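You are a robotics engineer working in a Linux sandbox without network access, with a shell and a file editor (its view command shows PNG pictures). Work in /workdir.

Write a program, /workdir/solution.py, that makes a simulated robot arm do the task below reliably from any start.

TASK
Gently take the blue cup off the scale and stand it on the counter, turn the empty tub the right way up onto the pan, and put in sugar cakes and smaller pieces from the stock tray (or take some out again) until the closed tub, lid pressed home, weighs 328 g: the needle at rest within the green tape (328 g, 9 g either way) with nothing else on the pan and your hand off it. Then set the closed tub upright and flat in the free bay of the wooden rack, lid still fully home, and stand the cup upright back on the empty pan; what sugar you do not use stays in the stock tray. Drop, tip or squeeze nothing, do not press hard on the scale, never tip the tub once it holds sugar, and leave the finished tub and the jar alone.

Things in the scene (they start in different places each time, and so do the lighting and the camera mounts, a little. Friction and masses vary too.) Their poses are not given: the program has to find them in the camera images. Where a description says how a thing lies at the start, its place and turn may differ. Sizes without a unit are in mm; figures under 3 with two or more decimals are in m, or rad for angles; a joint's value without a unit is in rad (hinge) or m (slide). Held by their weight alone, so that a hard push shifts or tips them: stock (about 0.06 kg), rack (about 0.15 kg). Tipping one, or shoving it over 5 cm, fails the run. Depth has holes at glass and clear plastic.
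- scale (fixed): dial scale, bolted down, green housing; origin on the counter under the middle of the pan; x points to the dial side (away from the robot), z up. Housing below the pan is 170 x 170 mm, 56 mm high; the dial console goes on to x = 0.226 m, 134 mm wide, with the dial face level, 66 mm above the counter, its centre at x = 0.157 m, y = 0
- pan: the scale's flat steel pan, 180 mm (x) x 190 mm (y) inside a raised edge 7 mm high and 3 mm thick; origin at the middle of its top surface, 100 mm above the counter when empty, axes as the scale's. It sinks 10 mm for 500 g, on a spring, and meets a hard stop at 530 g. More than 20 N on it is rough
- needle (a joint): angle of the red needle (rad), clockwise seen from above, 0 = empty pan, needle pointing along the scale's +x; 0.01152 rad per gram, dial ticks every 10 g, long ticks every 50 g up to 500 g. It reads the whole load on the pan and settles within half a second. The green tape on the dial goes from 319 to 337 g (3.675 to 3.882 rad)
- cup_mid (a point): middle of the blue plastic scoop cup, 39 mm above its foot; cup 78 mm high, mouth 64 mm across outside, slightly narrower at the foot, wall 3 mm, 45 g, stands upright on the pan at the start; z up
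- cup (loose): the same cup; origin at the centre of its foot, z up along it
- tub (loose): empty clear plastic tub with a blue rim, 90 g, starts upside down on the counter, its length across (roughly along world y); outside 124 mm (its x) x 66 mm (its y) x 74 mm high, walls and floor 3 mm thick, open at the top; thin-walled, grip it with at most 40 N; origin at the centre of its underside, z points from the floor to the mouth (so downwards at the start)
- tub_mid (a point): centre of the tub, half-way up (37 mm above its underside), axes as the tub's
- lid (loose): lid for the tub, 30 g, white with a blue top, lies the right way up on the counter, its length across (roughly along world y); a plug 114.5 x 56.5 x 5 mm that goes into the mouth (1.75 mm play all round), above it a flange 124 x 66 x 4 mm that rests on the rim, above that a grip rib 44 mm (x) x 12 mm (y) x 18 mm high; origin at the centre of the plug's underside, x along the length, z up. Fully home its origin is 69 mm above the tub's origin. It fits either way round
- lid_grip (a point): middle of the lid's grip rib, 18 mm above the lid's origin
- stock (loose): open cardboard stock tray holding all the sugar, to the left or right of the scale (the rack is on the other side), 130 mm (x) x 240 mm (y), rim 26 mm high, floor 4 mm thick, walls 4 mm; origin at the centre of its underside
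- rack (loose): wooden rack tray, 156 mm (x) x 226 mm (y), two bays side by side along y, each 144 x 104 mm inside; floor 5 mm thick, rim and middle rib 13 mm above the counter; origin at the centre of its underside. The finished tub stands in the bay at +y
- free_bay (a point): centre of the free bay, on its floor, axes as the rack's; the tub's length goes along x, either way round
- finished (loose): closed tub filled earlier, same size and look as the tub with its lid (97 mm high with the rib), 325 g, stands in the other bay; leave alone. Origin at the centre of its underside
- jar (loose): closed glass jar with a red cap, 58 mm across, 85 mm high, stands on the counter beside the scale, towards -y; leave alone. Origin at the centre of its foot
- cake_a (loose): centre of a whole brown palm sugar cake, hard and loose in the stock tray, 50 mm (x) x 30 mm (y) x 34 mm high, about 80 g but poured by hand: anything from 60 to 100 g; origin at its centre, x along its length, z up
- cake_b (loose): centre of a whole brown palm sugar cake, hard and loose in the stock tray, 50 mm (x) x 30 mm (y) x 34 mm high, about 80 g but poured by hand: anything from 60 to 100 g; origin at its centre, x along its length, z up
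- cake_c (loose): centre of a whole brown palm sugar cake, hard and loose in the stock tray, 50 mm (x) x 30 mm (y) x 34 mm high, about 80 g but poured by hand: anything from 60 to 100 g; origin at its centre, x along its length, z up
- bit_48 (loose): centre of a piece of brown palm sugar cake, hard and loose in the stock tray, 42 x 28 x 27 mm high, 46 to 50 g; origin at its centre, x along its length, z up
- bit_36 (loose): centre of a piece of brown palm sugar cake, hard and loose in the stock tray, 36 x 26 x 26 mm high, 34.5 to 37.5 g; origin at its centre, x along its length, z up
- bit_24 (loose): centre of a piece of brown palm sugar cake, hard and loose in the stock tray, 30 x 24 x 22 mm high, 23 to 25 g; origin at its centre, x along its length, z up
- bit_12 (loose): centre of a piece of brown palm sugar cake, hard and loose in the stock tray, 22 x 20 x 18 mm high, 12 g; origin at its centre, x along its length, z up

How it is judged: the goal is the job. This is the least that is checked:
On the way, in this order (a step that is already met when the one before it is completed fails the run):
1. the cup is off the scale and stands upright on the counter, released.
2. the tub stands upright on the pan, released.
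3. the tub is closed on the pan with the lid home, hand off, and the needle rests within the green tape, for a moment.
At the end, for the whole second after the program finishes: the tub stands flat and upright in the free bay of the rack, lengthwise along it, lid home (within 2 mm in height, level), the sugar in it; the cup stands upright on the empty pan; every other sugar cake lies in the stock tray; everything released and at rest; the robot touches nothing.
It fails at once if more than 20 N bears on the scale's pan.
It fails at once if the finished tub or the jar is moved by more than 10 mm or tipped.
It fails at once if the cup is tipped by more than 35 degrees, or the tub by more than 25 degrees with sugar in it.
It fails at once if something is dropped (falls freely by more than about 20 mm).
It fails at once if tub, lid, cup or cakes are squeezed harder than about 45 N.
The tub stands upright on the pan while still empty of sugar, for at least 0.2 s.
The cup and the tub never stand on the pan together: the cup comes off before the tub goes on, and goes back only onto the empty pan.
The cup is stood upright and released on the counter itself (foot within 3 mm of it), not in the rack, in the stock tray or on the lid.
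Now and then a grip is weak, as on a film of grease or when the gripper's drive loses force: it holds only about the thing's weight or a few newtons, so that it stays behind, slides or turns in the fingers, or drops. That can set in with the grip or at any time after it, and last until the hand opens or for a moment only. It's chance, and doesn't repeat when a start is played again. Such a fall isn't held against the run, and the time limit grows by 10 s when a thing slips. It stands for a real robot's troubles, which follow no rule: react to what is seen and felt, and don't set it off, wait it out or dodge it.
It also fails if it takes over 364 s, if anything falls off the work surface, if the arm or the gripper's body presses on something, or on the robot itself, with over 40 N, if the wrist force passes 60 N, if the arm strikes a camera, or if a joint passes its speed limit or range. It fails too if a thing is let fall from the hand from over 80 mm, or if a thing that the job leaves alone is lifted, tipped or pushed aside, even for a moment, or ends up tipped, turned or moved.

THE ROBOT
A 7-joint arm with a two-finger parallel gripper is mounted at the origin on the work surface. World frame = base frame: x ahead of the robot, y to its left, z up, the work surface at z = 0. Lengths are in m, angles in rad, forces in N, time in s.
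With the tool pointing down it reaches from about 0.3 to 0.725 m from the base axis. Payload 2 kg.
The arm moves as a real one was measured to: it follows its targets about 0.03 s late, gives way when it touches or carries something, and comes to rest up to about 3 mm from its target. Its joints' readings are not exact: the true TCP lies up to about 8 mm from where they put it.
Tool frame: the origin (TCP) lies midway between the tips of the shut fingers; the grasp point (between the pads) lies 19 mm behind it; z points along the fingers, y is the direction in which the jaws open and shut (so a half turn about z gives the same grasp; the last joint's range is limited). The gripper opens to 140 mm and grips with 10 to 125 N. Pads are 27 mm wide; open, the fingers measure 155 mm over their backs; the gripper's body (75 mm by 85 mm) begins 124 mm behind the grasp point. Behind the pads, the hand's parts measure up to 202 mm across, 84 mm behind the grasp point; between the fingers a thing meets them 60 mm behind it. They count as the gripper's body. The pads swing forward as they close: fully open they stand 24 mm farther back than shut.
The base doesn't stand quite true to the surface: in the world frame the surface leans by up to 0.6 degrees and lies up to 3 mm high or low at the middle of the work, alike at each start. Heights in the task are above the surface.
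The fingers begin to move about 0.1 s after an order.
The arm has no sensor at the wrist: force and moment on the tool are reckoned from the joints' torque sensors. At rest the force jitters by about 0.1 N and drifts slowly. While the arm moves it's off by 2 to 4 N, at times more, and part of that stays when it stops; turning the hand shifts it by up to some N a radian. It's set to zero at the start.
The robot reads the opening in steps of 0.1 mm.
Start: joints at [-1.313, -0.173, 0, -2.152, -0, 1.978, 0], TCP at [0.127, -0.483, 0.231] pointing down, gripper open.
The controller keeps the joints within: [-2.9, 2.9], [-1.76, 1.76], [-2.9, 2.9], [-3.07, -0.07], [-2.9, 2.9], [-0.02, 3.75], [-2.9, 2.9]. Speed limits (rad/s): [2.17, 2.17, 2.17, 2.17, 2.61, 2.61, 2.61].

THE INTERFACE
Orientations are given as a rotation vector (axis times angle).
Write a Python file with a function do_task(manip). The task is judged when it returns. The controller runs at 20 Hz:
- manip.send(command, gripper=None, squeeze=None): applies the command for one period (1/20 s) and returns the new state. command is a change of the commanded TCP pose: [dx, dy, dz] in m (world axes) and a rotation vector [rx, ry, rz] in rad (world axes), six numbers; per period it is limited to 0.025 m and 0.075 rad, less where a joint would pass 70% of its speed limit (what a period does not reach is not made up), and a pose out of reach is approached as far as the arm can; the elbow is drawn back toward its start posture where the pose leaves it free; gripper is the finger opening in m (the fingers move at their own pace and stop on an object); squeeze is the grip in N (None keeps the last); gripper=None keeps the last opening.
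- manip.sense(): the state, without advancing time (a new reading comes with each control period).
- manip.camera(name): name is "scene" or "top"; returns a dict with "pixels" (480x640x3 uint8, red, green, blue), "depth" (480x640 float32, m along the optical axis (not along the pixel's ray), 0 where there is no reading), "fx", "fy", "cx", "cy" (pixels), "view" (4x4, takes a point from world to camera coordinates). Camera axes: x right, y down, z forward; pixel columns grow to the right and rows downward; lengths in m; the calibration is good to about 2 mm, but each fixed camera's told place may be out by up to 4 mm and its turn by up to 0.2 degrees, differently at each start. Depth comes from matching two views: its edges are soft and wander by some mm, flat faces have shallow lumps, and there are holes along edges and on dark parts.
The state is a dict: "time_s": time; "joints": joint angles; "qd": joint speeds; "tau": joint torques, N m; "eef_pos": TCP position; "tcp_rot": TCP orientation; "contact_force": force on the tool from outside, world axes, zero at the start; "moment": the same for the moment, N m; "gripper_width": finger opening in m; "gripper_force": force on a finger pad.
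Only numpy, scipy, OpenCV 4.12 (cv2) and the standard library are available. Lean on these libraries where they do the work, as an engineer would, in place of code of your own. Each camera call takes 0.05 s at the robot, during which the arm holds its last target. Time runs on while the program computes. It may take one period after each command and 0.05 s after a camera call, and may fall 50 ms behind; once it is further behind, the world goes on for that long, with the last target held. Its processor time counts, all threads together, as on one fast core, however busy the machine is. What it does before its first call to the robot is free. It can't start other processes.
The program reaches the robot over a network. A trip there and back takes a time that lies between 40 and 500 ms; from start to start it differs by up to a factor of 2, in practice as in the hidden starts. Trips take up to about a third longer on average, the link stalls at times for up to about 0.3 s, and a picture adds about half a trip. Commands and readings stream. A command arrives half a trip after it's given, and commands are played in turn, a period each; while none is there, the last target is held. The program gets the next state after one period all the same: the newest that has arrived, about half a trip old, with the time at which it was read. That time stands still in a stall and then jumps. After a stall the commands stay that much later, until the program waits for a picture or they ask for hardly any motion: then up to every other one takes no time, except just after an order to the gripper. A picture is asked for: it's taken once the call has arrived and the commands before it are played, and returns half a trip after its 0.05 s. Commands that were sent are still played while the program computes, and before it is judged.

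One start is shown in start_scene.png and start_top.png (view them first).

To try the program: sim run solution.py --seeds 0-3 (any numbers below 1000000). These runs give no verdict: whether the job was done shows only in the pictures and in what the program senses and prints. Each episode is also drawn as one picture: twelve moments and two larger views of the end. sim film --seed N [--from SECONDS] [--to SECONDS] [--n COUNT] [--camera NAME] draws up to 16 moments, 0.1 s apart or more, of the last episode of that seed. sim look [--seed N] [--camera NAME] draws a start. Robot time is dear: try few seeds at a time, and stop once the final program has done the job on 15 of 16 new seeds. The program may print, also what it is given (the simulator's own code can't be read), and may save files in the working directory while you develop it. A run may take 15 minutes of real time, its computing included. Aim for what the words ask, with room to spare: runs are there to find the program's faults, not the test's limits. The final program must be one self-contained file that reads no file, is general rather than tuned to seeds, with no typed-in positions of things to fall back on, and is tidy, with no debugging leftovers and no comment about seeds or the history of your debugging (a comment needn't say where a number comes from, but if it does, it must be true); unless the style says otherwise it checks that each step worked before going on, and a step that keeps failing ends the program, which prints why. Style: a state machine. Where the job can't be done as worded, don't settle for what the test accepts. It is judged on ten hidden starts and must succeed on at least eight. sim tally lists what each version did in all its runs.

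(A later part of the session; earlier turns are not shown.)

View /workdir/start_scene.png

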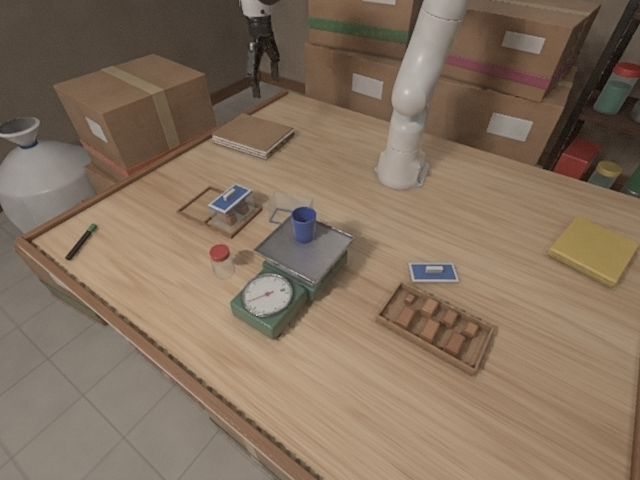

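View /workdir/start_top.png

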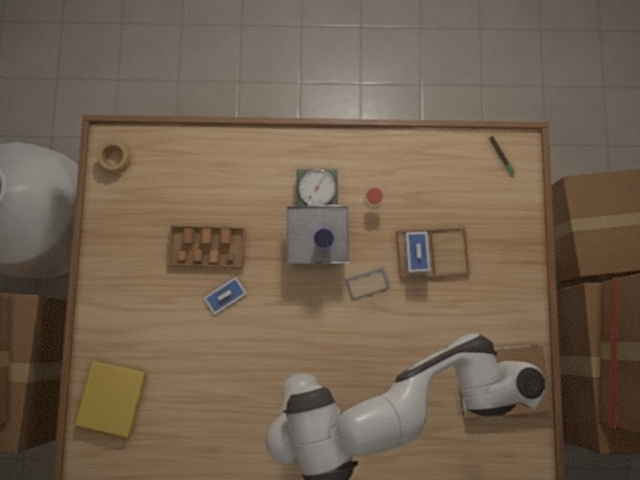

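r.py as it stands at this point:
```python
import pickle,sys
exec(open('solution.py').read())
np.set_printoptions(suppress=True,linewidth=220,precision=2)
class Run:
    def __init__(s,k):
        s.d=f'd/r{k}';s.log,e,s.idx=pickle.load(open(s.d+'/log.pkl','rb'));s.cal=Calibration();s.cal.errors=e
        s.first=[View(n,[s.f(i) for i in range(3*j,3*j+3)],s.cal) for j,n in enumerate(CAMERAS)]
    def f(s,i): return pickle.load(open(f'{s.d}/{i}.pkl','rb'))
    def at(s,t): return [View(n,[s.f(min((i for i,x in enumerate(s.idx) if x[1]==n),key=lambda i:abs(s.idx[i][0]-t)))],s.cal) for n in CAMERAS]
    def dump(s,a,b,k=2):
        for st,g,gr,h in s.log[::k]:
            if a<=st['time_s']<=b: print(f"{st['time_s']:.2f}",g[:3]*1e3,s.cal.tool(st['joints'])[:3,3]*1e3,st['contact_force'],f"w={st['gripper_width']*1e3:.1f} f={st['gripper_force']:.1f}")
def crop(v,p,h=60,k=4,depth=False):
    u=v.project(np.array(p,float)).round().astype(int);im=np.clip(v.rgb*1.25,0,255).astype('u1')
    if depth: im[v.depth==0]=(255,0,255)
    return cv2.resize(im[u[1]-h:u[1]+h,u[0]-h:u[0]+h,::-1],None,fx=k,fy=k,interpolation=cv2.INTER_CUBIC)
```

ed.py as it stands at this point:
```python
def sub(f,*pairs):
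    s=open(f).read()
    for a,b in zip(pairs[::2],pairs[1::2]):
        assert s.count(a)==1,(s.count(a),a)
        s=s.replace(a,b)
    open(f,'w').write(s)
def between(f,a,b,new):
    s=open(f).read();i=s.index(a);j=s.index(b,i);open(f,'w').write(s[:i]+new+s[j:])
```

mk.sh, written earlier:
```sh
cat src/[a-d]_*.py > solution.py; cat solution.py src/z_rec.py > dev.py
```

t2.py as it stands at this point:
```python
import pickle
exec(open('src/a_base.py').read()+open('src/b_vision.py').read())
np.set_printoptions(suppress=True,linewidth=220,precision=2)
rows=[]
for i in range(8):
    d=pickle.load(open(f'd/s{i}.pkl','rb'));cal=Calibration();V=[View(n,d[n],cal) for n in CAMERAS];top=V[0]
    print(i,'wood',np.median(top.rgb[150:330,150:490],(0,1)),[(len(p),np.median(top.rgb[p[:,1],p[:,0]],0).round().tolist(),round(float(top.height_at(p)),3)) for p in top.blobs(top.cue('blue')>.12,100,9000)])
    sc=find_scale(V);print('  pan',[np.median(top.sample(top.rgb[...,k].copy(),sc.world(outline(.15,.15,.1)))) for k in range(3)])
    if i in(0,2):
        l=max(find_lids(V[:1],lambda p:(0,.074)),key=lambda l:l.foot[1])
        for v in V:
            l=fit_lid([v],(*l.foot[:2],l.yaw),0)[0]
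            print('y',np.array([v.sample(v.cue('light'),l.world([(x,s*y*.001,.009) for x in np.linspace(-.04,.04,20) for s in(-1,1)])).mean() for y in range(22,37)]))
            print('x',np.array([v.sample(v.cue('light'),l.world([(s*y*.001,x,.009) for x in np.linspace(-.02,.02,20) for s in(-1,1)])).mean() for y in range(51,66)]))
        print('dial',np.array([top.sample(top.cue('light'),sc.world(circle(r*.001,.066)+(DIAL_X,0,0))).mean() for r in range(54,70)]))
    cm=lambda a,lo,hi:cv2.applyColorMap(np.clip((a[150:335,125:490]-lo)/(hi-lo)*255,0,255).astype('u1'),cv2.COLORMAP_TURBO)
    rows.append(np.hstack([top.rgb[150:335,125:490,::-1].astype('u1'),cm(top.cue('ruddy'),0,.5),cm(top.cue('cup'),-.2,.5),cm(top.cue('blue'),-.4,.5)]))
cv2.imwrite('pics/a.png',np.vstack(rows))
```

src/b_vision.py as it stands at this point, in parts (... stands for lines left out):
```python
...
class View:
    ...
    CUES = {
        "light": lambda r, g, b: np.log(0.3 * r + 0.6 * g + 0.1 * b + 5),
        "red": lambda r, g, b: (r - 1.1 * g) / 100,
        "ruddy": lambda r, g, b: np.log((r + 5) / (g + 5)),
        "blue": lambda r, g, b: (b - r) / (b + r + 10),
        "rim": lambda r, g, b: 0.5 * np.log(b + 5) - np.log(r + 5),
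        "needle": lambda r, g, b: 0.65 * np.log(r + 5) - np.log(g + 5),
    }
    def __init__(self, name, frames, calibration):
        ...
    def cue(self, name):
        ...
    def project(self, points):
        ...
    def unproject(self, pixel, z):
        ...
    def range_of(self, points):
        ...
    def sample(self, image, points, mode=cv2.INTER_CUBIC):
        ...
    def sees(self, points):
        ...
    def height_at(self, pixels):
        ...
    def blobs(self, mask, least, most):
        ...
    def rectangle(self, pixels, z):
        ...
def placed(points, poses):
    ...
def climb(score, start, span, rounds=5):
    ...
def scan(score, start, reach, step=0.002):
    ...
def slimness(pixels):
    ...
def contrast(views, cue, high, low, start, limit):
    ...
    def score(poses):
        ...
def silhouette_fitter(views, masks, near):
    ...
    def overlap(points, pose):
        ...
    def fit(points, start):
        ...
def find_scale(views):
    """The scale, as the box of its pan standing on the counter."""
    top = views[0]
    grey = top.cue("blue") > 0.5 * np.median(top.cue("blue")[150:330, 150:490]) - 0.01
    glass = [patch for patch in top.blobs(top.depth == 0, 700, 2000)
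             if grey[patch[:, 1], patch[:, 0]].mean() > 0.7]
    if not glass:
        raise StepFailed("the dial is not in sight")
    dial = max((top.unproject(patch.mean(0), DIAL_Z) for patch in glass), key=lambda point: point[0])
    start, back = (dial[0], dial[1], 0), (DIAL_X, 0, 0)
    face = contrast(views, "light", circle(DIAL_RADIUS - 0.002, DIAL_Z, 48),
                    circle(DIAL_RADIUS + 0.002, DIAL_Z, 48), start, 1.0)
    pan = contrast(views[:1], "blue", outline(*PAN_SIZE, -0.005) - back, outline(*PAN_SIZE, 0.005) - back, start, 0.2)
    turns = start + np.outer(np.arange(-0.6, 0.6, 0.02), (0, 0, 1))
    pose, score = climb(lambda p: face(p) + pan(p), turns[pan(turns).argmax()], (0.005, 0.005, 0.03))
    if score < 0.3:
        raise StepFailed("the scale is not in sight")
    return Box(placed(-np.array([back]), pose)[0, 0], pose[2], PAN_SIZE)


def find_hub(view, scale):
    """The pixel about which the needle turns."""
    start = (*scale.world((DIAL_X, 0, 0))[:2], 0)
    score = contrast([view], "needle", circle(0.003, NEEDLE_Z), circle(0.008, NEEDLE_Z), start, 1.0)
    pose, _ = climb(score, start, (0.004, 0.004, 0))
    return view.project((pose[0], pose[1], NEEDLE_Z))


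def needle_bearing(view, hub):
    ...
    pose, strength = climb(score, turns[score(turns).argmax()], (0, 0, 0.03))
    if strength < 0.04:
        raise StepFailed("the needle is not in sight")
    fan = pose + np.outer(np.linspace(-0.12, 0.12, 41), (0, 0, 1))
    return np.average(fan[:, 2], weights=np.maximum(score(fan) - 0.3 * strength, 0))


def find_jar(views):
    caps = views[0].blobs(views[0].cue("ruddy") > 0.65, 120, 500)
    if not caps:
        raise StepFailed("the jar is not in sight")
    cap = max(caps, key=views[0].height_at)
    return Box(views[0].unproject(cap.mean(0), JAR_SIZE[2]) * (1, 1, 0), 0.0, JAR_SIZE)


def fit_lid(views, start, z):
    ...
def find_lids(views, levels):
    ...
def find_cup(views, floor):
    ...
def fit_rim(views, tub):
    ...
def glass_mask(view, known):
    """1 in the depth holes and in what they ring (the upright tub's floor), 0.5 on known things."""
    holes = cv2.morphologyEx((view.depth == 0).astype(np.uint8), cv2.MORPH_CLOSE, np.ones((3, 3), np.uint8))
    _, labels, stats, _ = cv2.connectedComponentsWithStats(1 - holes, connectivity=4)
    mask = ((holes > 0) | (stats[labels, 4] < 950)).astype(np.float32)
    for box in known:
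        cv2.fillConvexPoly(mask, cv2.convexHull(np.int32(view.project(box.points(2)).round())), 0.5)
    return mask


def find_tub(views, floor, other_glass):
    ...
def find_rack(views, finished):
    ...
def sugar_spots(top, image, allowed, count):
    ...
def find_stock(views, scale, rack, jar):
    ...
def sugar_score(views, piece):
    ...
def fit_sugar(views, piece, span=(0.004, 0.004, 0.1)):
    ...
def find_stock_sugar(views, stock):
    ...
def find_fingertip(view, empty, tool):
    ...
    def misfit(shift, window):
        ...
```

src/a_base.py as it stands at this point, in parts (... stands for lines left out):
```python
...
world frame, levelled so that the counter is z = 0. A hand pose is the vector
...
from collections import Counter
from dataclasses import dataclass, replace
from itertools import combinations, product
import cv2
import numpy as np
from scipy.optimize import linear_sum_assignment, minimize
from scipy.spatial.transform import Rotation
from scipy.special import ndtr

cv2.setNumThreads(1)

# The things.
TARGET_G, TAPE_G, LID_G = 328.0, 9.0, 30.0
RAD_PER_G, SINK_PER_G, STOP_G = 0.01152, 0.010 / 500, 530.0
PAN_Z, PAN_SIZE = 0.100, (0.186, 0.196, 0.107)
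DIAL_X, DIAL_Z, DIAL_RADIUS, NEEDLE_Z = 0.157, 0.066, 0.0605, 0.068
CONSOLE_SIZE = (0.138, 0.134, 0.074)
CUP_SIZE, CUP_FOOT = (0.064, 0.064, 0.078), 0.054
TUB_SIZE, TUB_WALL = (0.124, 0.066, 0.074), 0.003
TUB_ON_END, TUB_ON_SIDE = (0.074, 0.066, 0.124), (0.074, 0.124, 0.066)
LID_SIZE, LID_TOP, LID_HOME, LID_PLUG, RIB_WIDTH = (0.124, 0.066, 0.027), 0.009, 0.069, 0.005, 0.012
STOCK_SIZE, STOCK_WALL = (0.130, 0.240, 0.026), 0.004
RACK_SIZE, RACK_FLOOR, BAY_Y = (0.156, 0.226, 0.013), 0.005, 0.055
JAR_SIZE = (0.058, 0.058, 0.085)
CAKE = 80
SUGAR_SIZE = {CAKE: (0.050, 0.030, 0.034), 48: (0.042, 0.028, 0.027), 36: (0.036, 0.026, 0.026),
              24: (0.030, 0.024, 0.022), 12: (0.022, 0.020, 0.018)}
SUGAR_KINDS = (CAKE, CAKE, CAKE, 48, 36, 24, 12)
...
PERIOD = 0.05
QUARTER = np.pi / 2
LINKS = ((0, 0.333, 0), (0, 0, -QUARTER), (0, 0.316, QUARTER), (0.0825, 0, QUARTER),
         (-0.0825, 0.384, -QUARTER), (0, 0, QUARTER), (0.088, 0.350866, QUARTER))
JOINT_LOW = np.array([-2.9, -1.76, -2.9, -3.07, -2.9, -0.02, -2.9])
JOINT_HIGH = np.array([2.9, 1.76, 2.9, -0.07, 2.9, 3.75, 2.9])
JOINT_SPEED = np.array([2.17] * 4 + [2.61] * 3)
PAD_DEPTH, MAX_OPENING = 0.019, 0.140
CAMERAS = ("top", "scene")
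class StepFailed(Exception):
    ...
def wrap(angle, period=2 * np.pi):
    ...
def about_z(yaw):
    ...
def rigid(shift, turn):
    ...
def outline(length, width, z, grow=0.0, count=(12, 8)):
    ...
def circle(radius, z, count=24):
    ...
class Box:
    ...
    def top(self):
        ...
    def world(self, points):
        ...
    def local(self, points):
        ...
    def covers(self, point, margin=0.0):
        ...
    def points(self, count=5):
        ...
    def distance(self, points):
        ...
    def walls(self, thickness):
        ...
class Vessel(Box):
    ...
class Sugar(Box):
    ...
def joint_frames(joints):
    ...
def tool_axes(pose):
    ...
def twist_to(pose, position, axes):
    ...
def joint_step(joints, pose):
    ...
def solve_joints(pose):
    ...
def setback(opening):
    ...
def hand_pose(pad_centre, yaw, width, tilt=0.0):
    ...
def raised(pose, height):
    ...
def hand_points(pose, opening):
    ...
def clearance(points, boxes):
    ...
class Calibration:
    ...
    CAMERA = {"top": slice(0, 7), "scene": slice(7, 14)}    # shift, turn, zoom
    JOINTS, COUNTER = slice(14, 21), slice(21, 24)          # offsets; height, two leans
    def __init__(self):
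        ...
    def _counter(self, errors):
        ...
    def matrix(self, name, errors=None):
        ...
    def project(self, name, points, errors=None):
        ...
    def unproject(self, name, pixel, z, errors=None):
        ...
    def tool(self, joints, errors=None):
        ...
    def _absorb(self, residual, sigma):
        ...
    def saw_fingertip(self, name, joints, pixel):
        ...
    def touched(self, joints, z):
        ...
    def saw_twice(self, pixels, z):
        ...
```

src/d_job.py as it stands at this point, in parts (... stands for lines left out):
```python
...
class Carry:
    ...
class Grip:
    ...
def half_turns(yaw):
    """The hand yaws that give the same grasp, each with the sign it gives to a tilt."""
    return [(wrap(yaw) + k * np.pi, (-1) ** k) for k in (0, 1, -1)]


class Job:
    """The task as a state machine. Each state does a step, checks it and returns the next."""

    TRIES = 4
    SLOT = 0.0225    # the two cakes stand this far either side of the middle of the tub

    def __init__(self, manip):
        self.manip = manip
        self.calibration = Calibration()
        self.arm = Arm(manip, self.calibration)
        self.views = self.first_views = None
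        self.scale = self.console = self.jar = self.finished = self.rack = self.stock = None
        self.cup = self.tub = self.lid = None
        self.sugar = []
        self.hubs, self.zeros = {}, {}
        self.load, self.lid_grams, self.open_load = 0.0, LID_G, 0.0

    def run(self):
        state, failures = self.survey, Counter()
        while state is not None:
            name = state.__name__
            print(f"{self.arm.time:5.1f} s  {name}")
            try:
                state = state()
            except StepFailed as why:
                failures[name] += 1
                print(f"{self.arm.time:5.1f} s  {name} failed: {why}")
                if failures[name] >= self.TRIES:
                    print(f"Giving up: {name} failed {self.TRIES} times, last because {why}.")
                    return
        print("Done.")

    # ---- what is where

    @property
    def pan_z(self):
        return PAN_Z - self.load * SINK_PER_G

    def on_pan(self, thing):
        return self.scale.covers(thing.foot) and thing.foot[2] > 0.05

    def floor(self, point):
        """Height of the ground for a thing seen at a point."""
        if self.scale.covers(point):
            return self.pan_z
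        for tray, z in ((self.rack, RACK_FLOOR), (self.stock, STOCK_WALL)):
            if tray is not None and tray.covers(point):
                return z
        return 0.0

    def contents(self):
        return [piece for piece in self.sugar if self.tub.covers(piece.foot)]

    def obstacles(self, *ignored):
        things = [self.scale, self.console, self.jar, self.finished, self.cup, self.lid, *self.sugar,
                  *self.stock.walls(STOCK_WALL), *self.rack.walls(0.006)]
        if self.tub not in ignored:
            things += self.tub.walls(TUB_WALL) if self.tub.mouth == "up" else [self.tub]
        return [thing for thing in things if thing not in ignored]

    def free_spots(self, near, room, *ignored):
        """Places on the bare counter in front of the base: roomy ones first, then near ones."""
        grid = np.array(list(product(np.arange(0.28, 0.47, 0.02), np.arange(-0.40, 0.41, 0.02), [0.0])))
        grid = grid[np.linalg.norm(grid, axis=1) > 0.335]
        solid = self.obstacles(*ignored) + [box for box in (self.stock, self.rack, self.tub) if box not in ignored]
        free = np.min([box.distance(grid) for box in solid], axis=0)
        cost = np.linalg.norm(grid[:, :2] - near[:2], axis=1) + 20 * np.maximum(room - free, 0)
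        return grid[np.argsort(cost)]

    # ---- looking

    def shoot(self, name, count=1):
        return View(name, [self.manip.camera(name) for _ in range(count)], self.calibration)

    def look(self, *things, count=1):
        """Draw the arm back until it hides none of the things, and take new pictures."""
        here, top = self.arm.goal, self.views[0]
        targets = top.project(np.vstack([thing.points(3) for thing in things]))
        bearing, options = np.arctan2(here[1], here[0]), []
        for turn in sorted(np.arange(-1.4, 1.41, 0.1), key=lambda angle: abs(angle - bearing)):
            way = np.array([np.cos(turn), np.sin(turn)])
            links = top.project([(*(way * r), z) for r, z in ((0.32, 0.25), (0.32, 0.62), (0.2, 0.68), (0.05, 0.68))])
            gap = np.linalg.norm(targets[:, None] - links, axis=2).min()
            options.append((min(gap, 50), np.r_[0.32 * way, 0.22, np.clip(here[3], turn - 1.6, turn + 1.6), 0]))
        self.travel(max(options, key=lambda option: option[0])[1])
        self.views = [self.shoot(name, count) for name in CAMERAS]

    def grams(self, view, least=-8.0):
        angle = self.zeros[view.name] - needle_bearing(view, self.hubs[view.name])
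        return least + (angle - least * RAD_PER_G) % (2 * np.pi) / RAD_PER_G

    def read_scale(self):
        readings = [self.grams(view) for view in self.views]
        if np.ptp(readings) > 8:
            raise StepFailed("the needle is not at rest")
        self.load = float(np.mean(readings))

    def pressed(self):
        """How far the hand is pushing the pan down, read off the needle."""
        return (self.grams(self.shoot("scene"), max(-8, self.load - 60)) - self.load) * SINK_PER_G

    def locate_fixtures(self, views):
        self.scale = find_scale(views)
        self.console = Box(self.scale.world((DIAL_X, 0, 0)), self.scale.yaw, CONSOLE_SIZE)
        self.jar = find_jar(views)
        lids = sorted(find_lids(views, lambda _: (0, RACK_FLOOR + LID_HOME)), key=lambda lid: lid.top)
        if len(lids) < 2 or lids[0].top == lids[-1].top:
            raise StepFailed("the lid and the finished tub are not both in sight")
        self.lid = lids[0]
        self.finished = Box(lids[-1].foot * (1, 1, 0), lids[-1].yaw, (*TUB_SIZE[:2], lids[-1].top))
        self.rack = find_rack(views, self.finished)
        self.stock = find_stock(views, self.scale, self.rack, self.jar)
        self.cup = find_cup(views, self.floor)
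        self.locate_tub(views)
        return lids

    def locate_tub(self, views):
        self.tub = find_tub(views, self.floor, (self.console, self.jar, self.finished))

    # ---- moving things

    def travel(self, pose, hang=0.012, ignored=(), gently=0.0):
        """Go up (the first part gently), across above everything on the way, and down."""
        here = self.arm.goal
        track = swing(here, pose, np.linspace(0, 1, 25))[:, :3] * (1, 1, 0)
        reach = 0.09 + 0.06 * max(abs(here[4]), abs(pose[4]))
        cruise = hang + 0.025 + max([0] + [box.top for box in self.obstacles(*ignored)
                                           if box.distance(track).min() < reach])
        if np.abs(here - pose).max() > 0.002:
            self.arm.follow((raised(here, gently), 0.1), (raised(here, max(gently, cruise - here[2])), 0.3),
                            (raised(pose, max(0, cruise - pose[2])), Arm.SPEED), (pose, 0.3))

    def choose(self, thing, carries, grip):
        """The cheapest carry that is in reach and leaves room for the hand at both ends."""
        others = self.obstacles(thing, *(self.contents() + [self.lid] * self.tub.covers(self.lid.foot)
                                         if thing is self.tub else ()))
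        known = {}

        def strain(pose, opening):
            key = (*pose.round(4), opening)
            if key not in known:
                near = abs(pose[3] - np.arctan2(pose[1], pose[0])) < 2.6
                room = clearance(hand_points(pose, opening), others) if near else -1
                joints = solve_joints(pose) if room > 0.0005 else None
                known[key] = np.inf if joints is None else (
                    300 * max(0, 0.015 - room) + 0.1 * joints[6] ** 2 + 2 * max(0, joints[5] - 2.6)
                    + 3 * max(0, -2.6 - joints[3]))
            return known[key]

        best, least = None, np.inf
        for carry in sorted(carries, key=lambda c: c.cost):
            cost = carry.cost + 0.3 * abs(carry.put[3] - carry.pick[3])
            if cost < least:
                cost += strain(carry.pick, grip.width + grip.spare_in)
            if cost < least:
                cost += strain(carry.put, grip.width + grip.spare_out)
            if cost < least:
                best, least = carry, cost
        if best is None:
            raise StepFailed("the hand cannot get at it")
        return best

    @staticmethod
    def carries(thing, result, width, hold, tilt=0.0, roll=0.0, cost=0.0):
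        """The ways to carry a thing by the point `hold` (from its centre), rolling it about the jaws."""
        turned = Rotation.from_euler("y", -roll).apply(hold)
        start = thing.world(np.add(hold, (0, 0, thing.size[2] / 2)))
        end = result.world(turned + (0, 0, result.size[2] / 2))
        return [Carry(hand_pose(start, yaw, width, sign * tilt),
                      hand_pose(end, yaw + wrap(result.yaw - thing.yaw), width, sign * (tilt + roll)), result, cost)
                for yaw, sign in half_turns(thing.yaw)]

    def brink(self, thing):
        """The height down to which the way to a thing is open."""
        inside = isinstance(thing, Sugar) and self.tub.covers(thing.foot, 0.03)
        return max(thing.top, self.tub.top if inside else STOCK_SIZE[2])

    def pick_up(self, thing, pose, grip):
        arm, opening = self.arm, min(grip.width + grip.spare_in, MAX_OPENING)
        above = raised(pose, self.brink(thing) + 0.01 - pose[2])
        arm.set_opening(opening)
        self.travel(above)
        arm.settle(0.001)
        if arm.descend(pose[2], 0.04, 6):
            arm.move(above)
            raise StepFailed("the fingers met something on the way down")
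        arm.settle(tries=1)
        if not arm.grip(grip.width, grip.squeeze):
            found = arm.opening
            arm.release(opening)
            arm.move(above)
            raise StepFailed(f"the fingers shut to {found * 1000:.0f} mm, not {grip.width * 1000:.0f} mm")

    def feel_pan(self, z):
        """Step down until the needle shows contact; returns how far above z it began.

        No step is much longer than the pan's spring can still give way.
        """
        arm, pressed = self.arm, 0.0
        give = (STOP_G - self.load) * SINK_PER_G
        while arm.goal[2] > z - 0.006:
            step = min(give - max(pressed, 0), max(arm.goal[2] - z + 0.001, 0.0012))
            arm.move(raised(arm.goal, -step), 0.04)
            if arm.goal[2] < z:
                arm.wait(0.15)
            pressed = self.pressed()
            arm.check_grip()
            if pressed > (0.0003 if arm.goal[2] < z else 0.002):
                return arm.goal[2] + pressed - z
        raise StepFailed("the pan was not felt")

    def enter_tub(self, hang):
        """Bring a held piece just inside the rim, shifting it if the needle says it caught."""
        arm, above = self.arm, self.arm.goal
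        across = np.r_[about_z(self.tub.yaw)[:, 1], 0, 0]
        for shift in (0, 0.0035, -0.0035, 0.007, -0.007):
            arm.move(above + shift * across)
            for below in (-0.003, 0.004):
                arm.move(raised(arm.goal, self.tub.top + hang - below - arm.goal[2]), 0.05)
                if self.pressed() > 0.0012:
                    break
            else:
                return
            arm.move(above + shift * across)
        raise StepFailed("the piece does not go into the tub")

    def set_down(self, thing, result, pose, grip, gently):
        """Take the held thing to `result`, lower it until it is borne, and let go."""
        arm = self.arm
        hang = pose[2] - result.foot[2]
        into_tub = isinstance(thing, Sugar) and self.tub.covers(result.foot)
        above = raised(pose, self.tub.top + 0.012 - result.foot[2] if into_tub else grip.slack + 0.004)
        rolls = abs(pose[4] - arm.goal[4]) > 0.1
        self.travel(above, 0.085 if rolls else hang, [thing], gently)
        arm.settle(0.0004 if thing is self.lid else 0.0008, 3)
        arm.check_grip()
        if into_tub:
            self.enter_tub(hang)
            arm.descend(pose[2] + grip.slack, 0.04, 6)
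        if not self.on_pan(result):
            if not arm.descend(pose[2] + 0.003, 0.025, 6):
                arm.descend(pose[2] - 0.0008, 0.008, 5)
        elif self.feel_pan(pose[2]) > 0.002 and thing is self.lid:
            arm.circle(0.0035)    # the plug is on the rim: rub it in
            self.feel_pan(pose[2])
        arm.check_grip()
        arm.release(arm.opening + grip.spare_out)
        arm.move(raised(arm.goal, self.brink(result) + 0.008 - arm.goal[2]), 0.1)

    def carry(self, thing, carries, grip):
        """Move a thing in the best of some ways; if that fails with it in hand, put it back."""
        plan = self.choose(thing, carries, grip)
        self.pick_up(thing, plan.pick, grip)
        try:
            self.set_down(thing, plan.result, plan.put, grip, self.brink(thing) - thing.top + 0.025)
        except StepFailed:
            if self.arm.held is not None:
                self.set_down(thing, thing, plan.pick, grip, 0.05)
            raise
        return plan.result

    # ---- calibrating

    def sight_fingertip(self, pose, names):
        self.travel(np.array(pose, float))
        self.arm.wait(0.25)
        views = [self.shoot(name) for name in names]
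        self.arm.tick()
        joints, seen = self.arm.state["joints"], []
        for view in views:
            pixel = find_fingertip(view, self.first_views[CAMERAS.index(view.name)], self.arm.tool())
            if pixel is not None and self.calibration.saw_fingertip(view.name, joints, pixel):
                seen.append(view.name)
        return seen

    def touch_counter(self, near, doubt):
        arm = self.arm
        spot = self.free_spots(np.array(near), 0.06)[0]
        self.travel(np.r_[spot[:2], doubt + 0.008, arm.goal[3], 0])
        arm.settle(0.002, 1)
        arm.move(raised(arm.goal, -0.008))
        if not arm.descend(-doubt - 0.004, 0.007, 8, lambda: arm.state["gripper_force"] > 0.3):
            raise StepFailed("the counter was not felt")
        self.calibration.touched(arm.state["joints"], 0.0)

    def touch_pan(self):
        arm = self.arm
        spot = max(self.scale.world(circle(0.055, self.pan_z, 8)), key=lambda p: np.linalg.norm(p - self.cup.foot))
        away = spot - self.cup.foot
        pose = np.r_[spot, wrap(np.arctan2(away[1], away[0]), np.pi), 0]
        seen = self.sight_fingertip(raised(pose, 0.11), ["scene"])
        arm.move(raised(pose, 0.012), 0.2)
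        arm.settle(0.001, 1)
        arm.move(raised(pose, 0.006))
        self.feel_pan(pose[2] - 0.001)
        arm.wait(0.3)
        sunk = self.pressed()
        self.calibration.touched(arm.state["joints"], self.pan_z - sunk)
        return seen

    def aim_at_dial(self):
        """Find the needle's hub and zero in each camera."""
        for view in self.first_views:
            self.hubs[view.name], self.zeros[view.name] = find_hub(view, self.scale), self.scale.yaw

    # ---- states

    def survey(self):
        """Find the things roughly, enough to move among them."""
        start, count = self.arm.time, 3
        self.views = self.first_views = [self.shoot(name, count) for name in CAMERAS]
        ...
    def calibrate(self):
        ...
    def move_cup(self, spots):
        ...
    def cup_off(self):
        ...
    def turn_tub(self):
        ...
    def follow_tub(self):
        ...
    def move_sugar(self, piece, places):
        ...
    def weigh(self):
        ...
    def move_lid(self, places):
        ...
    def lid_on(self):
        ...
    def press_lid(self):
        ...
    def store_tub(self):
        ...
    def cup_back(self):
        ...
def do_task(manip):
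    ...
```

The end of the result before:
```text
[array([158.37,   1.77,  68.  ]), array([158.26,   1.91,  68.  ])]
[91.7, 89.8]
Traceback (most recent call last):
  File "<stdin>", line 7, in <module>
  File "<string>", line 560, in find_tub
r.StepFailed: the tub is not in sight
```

```bash
cd /workdir; python3 - <<'E'
from r import *
rows=[]
for k in(101157,102077):
    R=Run(k);sc=find_scale(R.first);hubs=[find_hub(v,sc) for v in R.first];V=R.at(113.4)
    print([sc.local(v.unproject(h,NEEDLE_Z))*1e3 for v,h in zip(R.first,hubs)])
    row=[]
    for v,h in zip(V,hubs):
        print(round(float((sc.yaw-needle_bearing(v,h))%(2*np.pi)/RAD_PER_G),1))
        P=sc.world(np.array([[(DIAL_X-x,-y,NEEDLE_Z) for y in np.linspace(-.075,.075,300)] for x in np.linspace(-.075,.075,300)]))
        im=np.dstack([v.sample(v.rgb[...,c].copy(),P) for c in(2,1,0)]).clip(0,255).astype('u1');cv2.circle(im,(150,150),121,(0,255,0));cv2.circle(im,(150,150),1,(0,255,0));row.append(im)
        n=v.sample(v.cue('needle'),P);row.append(cv2.applyColorMap(np.clip((n-np.median(n)+.1)*600,0,255).astype('u1'),cv2.COLORMAP_TURBO))
        m=glass_mask(v,[Box(sc.world((DIAL_X,0,0)),sc.yaw,CONSOLE_SIZE)]);v.rgb=np.dstack([m*200]*3);row.append(crop(v,sc.world((0,0,.1)),50,3))
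    rows.append(np.hstack(row))
cv2.imwrite('pics/a.png',np.vstack(rows))
E
```

View /workdir/pics/a.png

```text
[array([158.37,   1.77,  68.  ]), array([158.26,   1.91,  68.  ])]
91.7
89.8
[array([160.39,   0.9 ,  68.  ]), array([159.68,   0.62,  68.  ])]
326.5
91.4
```

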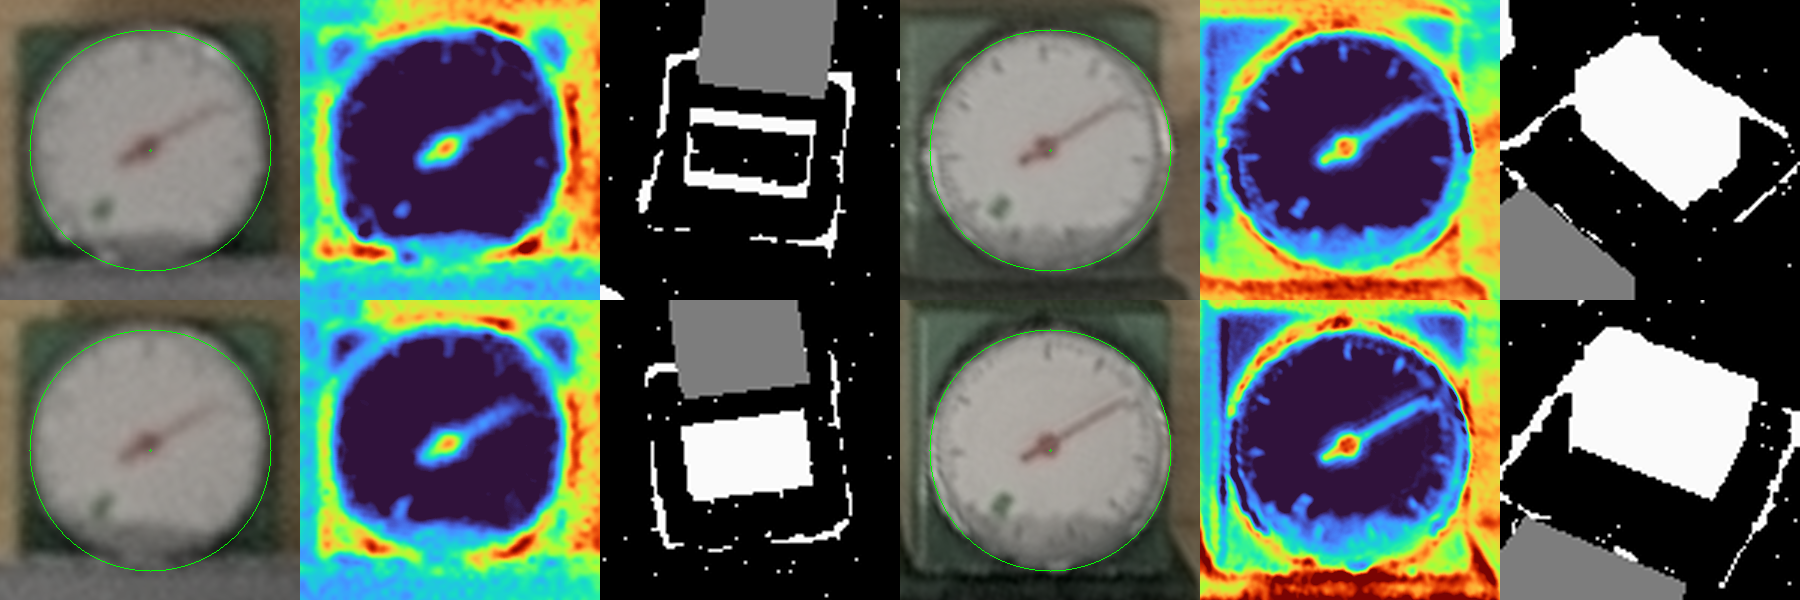

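```bash
cd /workdir; python3 - <<'E'
from ed import *
f='src/b_vision.py'
between(f,'    holes = cv2.morph','    for box in known','''    holes, brush = (view.depth == 0).astype(np.uint8), np.ones((5, 5), np.uint8)
    _, labels, stats, _ = cv2.connectedComponentsWithStats(1 - cv2.dilate(holes, brush), connectivity=4)
    ringed = ((stats[:, 4] > 100) & (stats[:, 4] < 800)).astype(np.uint8)[labels]
    mask = cv2.morphologyEx(holes | cv2.dilate(ringed, brush), cv2.MORPH_CLOSE, brush[:3, :3]).astype(np.float32)
''')
between(f,'    face = contrast(views, "light", circle(DIAL','    pan = contrast','''    hub = hub_score(views, start)
    start = scan(hub, start, 0.01)
''')
sub(f,'face(p) + pan(p), turns[pan(turns).argmax()], (0.005, 0.005, 0.03))','3 * hub(p) + pan(p), turns[pan(turns).argmax()], (0.002, 0.002, 0.03))',
'outline(*PAN_SIZE, -0.005) - back, outline(*PAN_SIZE, 0.005) - back, start, 0.2)','outline(*PAN_SIZE, -0.004, (40, 40)) - back,\n                   outline(*PAN_SIZE, 0.004, (40, 40)) - back, start, 0.2)')
between(f,'def find_hub','def find_jar','''def hub_score(views, start):
    return contrast(views, "needle", circle(0.003, NEEDLE_Z), circle(0.007, NEEDLE_Z), start, 1.0)


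class Dial:
    """Reads the needle in one camera, against a picture of the dial with the needle painted out."""

    LINE = np.array([(r, 0, NEEDLE_Z) for r in np.linspace(0.020, 0.048, 16) for _ in "lr"])
    SIDES = np.outer(np.resize((-1, 1), len(LINE)), (0, 1, 0))

    def __init__(self, view, scale):
        start = (*scale.world((DIAL_X, 0, 0))[:2], 0)
        self.hub, self.zero = climb(hub_score([view], start), start, (0.005, 0.005, 0), 6)[0], scale.yaw
        needle = placed(np.array([(0, 0, NEEDLE_Z), (0.052, 0, NEEDLE_Z)]), self._pointing(view, view.cue("ruddy")))
        ends = np.int32(view.project(needle[0]).round())
        stroke = cv2.line(np.zeros(view.depth.shape, np.uint8), *ends.tolist(), 1, 4)
        blank = cv2.inpaint(view.rgb.round().astype(np.uint8), stroke, 2, cv2.INPAINT_TELEA)
        self.blank = View.CUES["needle"](*cv2.split(blank.astype(np.float32)))

    def _pointing(self, view, image):
        poses = self.hub + np.outer(np.linspace(0, 2 * np.pi, 600, endpoint=False), (0, 0, 1))
        step = (view.sample(image, placed(self.LINE, poses))
                - view.sample(image, placed(self.LINE + 0.006 * self.SIDES, poses)))
        ridge = np.tanh(step / 0.15).mean(1)
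        if ridge.max() < 0.1:
            raise StepFailed("the needle is not in sight")
        best = poses[ridge.argmax()]
        off = wrap(poses[:, 2] - best[2])
        return best + (0, 0, np.average(off, weights=np.maximum(ridge - 0.3 * ridge.max(), 0) * (abs(off) < 0.2)))

    def grams(self, view, least=-8.0):
        angle = self.zero - self._pointing(view, view.cue("needle") - self.blank)[2]
        return least + (angle - least * RAD_PER_G) % (2 * np.pi) / RAD_PER_G


''')
sub('src/a_base.py','DIAL_RADIUS, NEEDLE_Z = 0.157, 0.066, 0.0605,','NEEDLE_Z = 0.157, 0.066,')
f='src/d_job.py'
between(f,'        angle = self.zeros','    def read_scale','        return self.dials[view.name].grams(view, least)\n\n')
between(f,'        """Find the needle\'s hub','    # ---- states','        self.dials = {view.name: Dial(view, self.scale) for view in self.first_views}\n\n')
sub(f,'self.hubs, self.zeros = {}, {}','self.dials = {}','(self.console, self.jar, self.finished))','(self.console, self.jar, self.finished, self.cup))',
'''        arm.check_grip()
        if into_tub:''','''        arm.check_grip()
        if self.on_pan(thing):
            self.load = self.grams(self.shoot("scene"))
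        if into_tub:''')
E
sh mk.sh; python3 - <<'E'
from r import *
for k,ts in((101157,(67,90,113.4,127.4,139.6,152)),(102077,(67,90,113.4,128.7,143.9,156.2))):
    R=Run(k);sc=find_scale(R.first);D=[Dial(v,sc) for v in R.first]
    print([sc.local((*d.hub[:2],0))*1e3 for d in D],[d.grams(v) for d,v in zip(D,R.first)])
    for t in ts:
        V=R.at(t);print(np.array([d.grams(v) for d,v in zip(D,V)]))
        if t<100: continue
        tub=find_tub(V,lambda p:.0982*sc.covers(p),[Box(sc.world((DIAL_X,0,0)),sc.yaw,CONSOLE_SIZE)]);print(tub.mouth,sc.local(tub.foot)*1e3,round(wrap(tub.yaw-sc.yaw-QUARTER,np.pi),3))
        for a in(.5,.75):
            View.CUES['rim']=lambda r,g,b:a*np.log(b+5)-np.log(r+5)
            o=[]
            for v in V:
                v._cues={};f,s=fit_rim([v],tub);o+=[(f.foot-tub.foot)[:2]*1e3,round(float(f.yaw-tub.yaw),3),round(float(s),2)]
            print('   ',a,*o)
        View.CUES['rim']=lambda r,g,b:.5*np.log(b+5)-np.log(r+5)
E
```

```text
Traceback (most recent call last):
  File "<stdin>", line 3, in <module>
  File "<string>", line 457, in __init__
  File "<string>", line 469, in _pointing
r.StepFailed: the needle is not in sight
```

```bash
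cd /workdir; sed -i 's/self._pointing(view, view.cue("ruddy")))/self._pointing(view, 4 * view.cue("ruddy")))/' src/b_vision.py
sh mk.sh; cat > t3.py <<'E'
from r import *
for k,ts in((101157,(67,90,113.4,127.4,139.6,152)),(102077,(67,90,113.4,128.7,143.9,156.2))):
    R=Run(k);sc=find_scale(R.first);D=[Dial(v,sc) for v in R.first]
    def st(d,v,im):
        poses=d.hub+np.outer(np.linspace(0,6.283,600),(0,0,1));r=np.tanh((v.sample(im,placed(d.LINE,poses))-v.sample(im,placed(d.LINE+.006*d.SIDES,poses)))/.15).mean(1)
        return np.array([r.max(),r[abs(wrap(poses[:,2]-poses[r.argmax(),2]))>.3].max()])
    print([sc.local((*d.hub[:2],0))*1e3 for d in D],[d.grams(v) for d,v in zip(D,R.first)],[st(d,v,4*v.cue('ruddy')) for d,v in zip(D,R.first)])
    for t in ts:
        V=R.at(t);print(np.array([d.grams(v) for d,v in zip(D,V)]),*[st(d,v,v.cue('needle')-d.blank) for d,v in zip(D,V)])
        if t<100: continue
        tub=find_tub(V,lambda p:.0982*sc.covers(p),[Box(sc.world((DIAL_X,0,0)),sc.yaw,CONSOLE_SIZE)]);print(tub.mouth,sc.local(tub.foot)*1e3,round(wrap(tub.yaw-sc.yaw-QUARTER,np.pi),3))
        for a in(.5,.75):
            View.CUES['rim']=lambda r,g,b:a*np.log(b+5)-np.log(r+5)
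            o=[]
            for v in V:
                v._cues={};f,s=fit_rim([v],tub);o+=[(f.foot-tub.foot)[:2]*1e3,round(float(f.yaw-tub.yaw),3),round(float(s),2)]
            print('   ',a,*o)
        View.CUES['rim']=lambda r,g,b:.5*np.log(b+5)-np.log(r+5)
E
python3 t3.py
```

```text
[array([157.  ,  -0.18,   0.  ]), array([157.15,  -0.1 ,   0.  ])] [np.float64(46.56535299402106), np.float64(45.550340283846516)] [array([0.36, 0.17], dtype=float32), array([0.46, 0.16], dtype=float32)]
[-0.6  -0.97] [0.24 0.06] [0.45 0.09]
[-0.97 -0.81] [0.25 0.07] [0.46 0.08]
[91.51 90.39] [0.28 0.05] [0.48 0.1 ]
up [-8.88  1.76 98.2 ] -0.019
    0.5 [-2.4  -3.43] 0.011 0.18 [0.51 0.69] 0.003 0.46
    0.75 [-2.39 -3.14] 0.014 0.16 [0.3  0.47] 0.003 0.33
[91.33 90.51] [0.3  0.05] [0.49 0.07]
up [-8.9   1.48 98.2 ] -0.015
    0.5 [-2.24 -2.92] -0.005 0.18 [0.49 1.05] 0.0 0.45
    0.75 [-2.05 -2.77] -0.004 0.16 [0.24 0.69] 0.002 0.32
[91.04 90.44] [0.3  0.04] [0.47 0.08]
up [-8.51  1.97 98.2 ] -0.016
    0.5 [-2.16 -2.19] 0.004 0.18 [0.51 0.9 ] -0.002 0.47
    0.75 [-2.24 -2.17] 0.004 0.16 [0.37 0.54] -0.001 0.34
[91.18 90.26] [0.28 0.04] [0.46 0.08]
up [-10.37   2.37  98.2 ] -0.019
    0.5 [-2.39 -2.69] 0.013 0.18 [0.37 0.95] 0.001 0.45
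    0.75 [-2.39 -2.55] 0.011 0.16 [0.24 0.69] 0.002 0.32
[array([157.48,   0.02,   0.  ]), array([157.23,  -0.03,   0.  ])] [np.float64(46.892761908473325), np.float64(47.18203491341305)] [array([0.38, 0.14], dtype=float32), array([0.69, 0.21], dtype=float32)]
[1.24 0.36] [0.25 0.03] [0.53 0.13]
[0.9  0.25] [0.26 0.04] [0.52 0.13]
[91.44 92.49] [0.22 0.04] [0.5  0.12]
up [-11.72   0.64  98.2 ] -0.003
    0.5 [-1.36 -1.2 ] 0.008 0.21 [0.3  1.06] -0.001 0.61
    0.75 [-1.36 -1.07] 0.008 0.16 [0.29 1.2 ] 0.002 0.39
[91.13 92.38] [0.24 0.03] [0.5  0.12]
up [-11.54   1.1   98.2 ] -0.005
    0.5 [-1.32 -1.99] 0.001 0.21 [0.23 0.83] -0.001 0.63
    0.75 [-1.36 -1.8 ] 0.0 0.16 [0.17 0.9 ] 0.003 0.41
[91.07 92.43] [0.24 0.05] [0.5  0.11]
up [-11.73   0.84  98.2 ] -0.005
    0.5 [-1.13 -1.88] -0.007 0.21 [0.11 0.96] 0.001 0.63
    0.75 [-1.07 -1.62] -0.006 0.16 [0.14 1.05] 0.0 0.4
[91.07 92.44] [0.23 0.05] [0.51 0.11]
up [-11.73   1.38  98.2 ] -0.0
    0.5 [-1.27 -1.8 ] 0.001 0.22 [0.3  1.08] 0.001 0.63
    0.75 [-1.33 -1.7 ] 0.001 0.17 [0.24 0.96] 0.003 0.41
```

```bash
cd /workdir; python3 - <<'E'
from r import *
rows=[]
for k in(101157,102077):
    R=Run(k);sc=find_scale(R.first)
    for v in R.first:
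        o=[]
        for (x,y) in((100,60),(320,60),(540,60),(100,200),(320,240),(540,200),(320,420),(520,400)):
            P=v.rgb[y-50:y+50,x-50:x+50];r=[]
            for c in(0,2):
                try: r+=list(cv2.findTransformECC(cv2.Laplacian(cv2.GaussianBlur(P[...,1],(0,0),1),-1),cv2.Laplacian(cv2.GaussianBlur(P[...,c],(0,0),1),-1),np.eye(2,3,dtype='f4'),cv2.MOTION_TRANSLATION)[1][:,2])
                except: pass
            o.append(np.array(r))
        print(v.name,*o)
        for l in find_lids(R.first,lambda p:(0,.074)):
            b=(.109,.051,l.foot[2]+.009);st=(*l.foot[:2],l.yaw)
            print('   lid',*[(climb(contrast([v],c,outline(*b,s*.002,(24,12)),outline(*b,-s*.002,(24,12)),st,.6),st,(.004,.004,.03))[0]-st)*1e3 for c,s in(('light',1),('blue',-1))])
    V=R.at(113.4)
    for j in(0,1): V[j].rgb=np.mean([R.at(t)[j].rgb for t in(113.4,)],0)
    tub=fit_rim(V,Vessel(sc.world((-.01,0,.0982)),sc.yaw+QUARTER,TUB_SIZE))[0];row=[]
    for v in V:
        P=tub.world(np.array([[(-y,x,.073) for y in np.linspace(-.08,.08,641)] for x in np.linspace(-.05,.05,401)]))
        im=(np.dstack([v.sample(v.rgb[...,c].copy(),P) for c in(2,1,0)])*2.5-150).clip(0,255).astype('u1');cv2.rectangle(im,(320-248,200-132),(320+248,200+132),(0,255,0));row.append(im)
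    rows.append(np.hstack(row))
cv2.imwrite('pics/a.png',np.vstack(rows))
E
```

View /workdir/pics/a.png

```text
top [ 0.01 -0.    0.   -0.01] [-0.   -0.01 -0.    0.01] [ 0.    0.   -0.01  0.01] [ 0.04  0.02 -0.02 -0.03] [ 0.   -0.01 -0.01  0.05] [-0.11  0.01  0.03  0.02] [-0.02  0.    0.02 -0.  ] [-0.01 -0.03  0.01  0.02]
   lid [-0.08 -0.08 -0.62] [0.18 0.   1.67]
   lid [ 0.39 -0.18 -5.32] [ 0.49 -0.08 -4.84]
scene [ 0.01  0.02 -0.02 -0.01] [ 0.04  0.03 -0.02 -0.01] [-0.03  0.01  0.01  0.02] [0.02 0.04 0.   0.  ] [ 0.01 -0.03 -0.01  0.01] [-0.03  0.02  0.05  0.02] [ 0.   -0.01 -0.   -0.01] [-0.01 -0.02 -0.02 -0.01]
   lid [0.22 0.   4.4 ] [ 0.08 -0.61 13.2 ]
   lid [-0.35  0.08  0.14] [-0.4   0.18  2.73]
top [ 0.    0.03  0.   -0.01] [ 0.01  0.02 -0.   -0.01] [-0.01  0.02 -0.   -0.01] [ 0.06 -0.05  0.    0.06] [ 0.02 -0.01  0.02  0.01] [-0.1   0.02  0.01  0.01] [-0.01  0.01 -0.   -0.  ] [-0.03 -0.03 -0.    0.03]
   lid [-0.4  -0.68 -2.79] [-0.68 -0.18  5.08]
   lid [-0.32 -0.16 -7.58] [ 0.18  0.   -0.69]
scene [-0.01 -0.02  0.02 -0.01] [ 0.02  0.01  0.   -0.01] [-0.01  0.01 -0.    0.01] [ 0.01  0.04  0.   -0.01] [-0.01  0.02  0.02  0.03] [-0.03  0.02  0.05 -0.01] [-0.   -0.   -0.02 -0.01] [-0.01  0.02 -0.02 -0.02]
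   lid [ 0.49  0.3  -0.62] [-1.13  4.9   6.46]
   lid [0.4  0.26 2.9 ] [-0.06 -0.14 -2.11]
```

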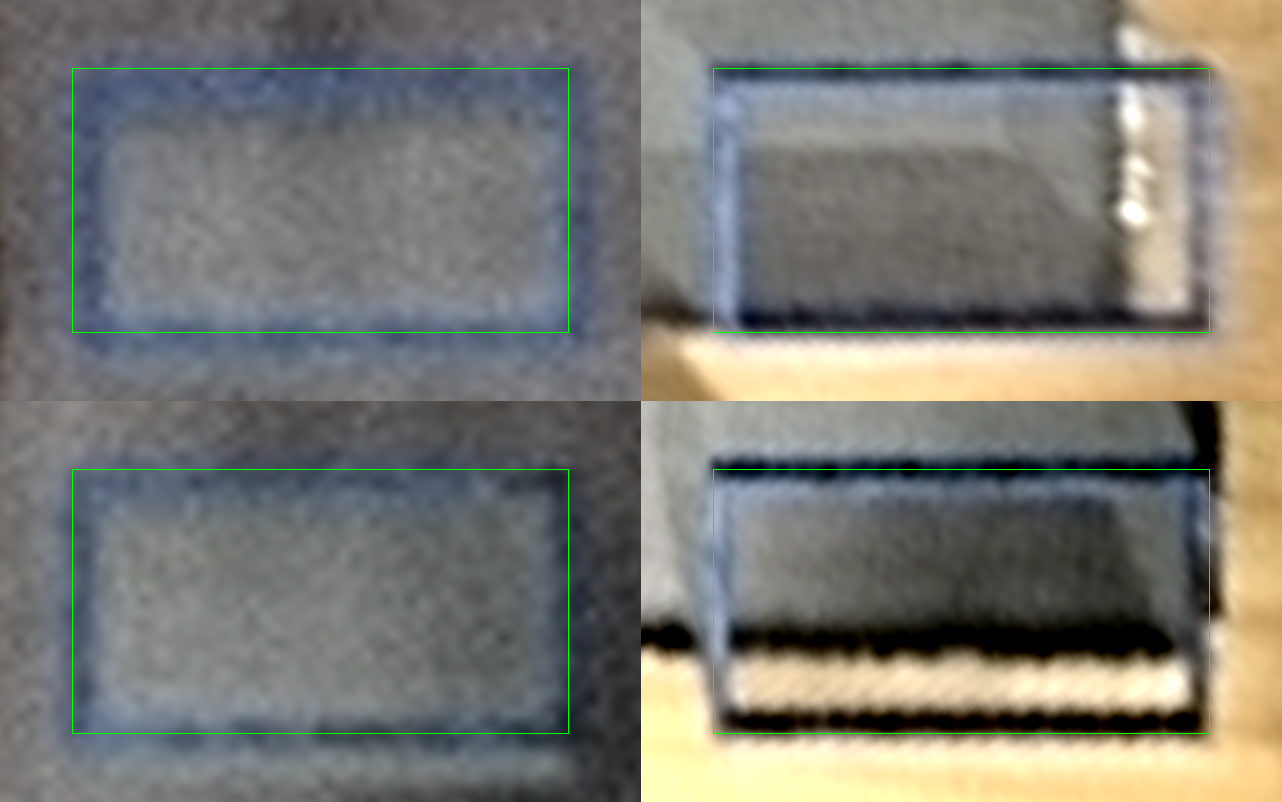

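```bash
cd /workdir; python3 - <<'E'
from r import *
for k,ts in((101157,(113.4,127.4,139.6,152)),(102077,(113.4,128.7,143.9,156.2))):
    R=Run(k);sc=find_scale(R.first)
    for t in ts:
        V=R.at(t);con=[Box(sc.world((DIAL_X,0,0)),sc.yaw,CONSOLE_SIZE)]
        st=np.r_[sc.world((-.01,0,0))[:2],sc.yaw+QUARTER];L=lambda p:np.r_[sc.local((*p[:2],0))[:2]+(.01,0),wrap(p[2]-st[2],np.pi)].round(4)*1e3
        o=[]
        for v in V:
            o.append(L(silhouette_fitter([v],[glass_mask(v,con)],(*st[:2],.15))(Box(np.array([0,0,.0982]),0,TUB_SIZE).points(2),st)[0]))
        for v,cue,sh,dz,w in((V[0],'rim',0,.002,.005),(V[0],'blue',0,.002,.007),(V[1],'blue',0,.002,.009),(V[1],'rim',.0015,.003,.005)):
            on,a,b=[outline(.121,.063,.0982+.074-dz,g,(48,24))+(sh,-sh,0) for g in(0,-w,w)]
            o.append(L(climb(contrast([v],cue,np.vstack([on,on]),np.vstack([a,b]),st,.3),st,(.003,.003,.03))[0]))
        print(*o)
E
```

```text
[ -0.7  -0.1 -13.6] [1.1 0.6 5.9] [ -0.9  -1.9 -10.5] [-1.  -1.  -8.2] [  0.6  -0.  -18.8] [ -0.7   0.3 -13.6]
[-0.3  0.9 23.8] [-1.2 -1.9  0. ] [ -0.8  -1.7 -19. ] [-1.1 -1.  -8.2] [  0.6   0.  -14.2] [ -0.8   0.2 -13.8]
[-0.6  0.3 -3.6] [  0.   -0.1 -12.1] [ -0.4  -0.6 -10.3] [-0.5 -0.1 -8.2] [  1.2   0.9 -17. ] [ -0.3   0.9 -18.2]
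[-2.1  0.6 -0.4] [-1.1  2.1  1.8] [-2.5 -0.5 -3.4] [ -2.6   0.  -13.6] [ -0.9   1.1 -17.6] [ -2.3   1.1 -15.3]
[-3.6  2.3 -4.1] [-2.3 -0.5 -7.2] [-3.3 -0.6  2.3] [-3.4  0.2  4.4] [-5.2  1.2  6.5] [-3.7 -0.2 -4.4]
[ -2.6   1.7 -20.1] [ -2.   -0.5 -31.4] [-3.1 -0.6 -3.3] [-3.2  0.2 -2. ] [-5.2  1.3  6.5] [-3.7  0.1 -3.7]
[-2.8  1.4 -0.9] [ -3.5  -0.7 -16.1] [ -3.1  -0.8 -13.1] [-3.3 -0.1 -4.6] [ -5.1   2.4 -39.1] [-3.9 -0.  -5.2]
[-3.1  1.7  8.4] [ -3.2  -1.  -21.4] [-3.2 -0.2  0.8] [-3.2  0.3  0.8] [-5.2  1.6  6.5] [-3.7  0.4  0.8]
```

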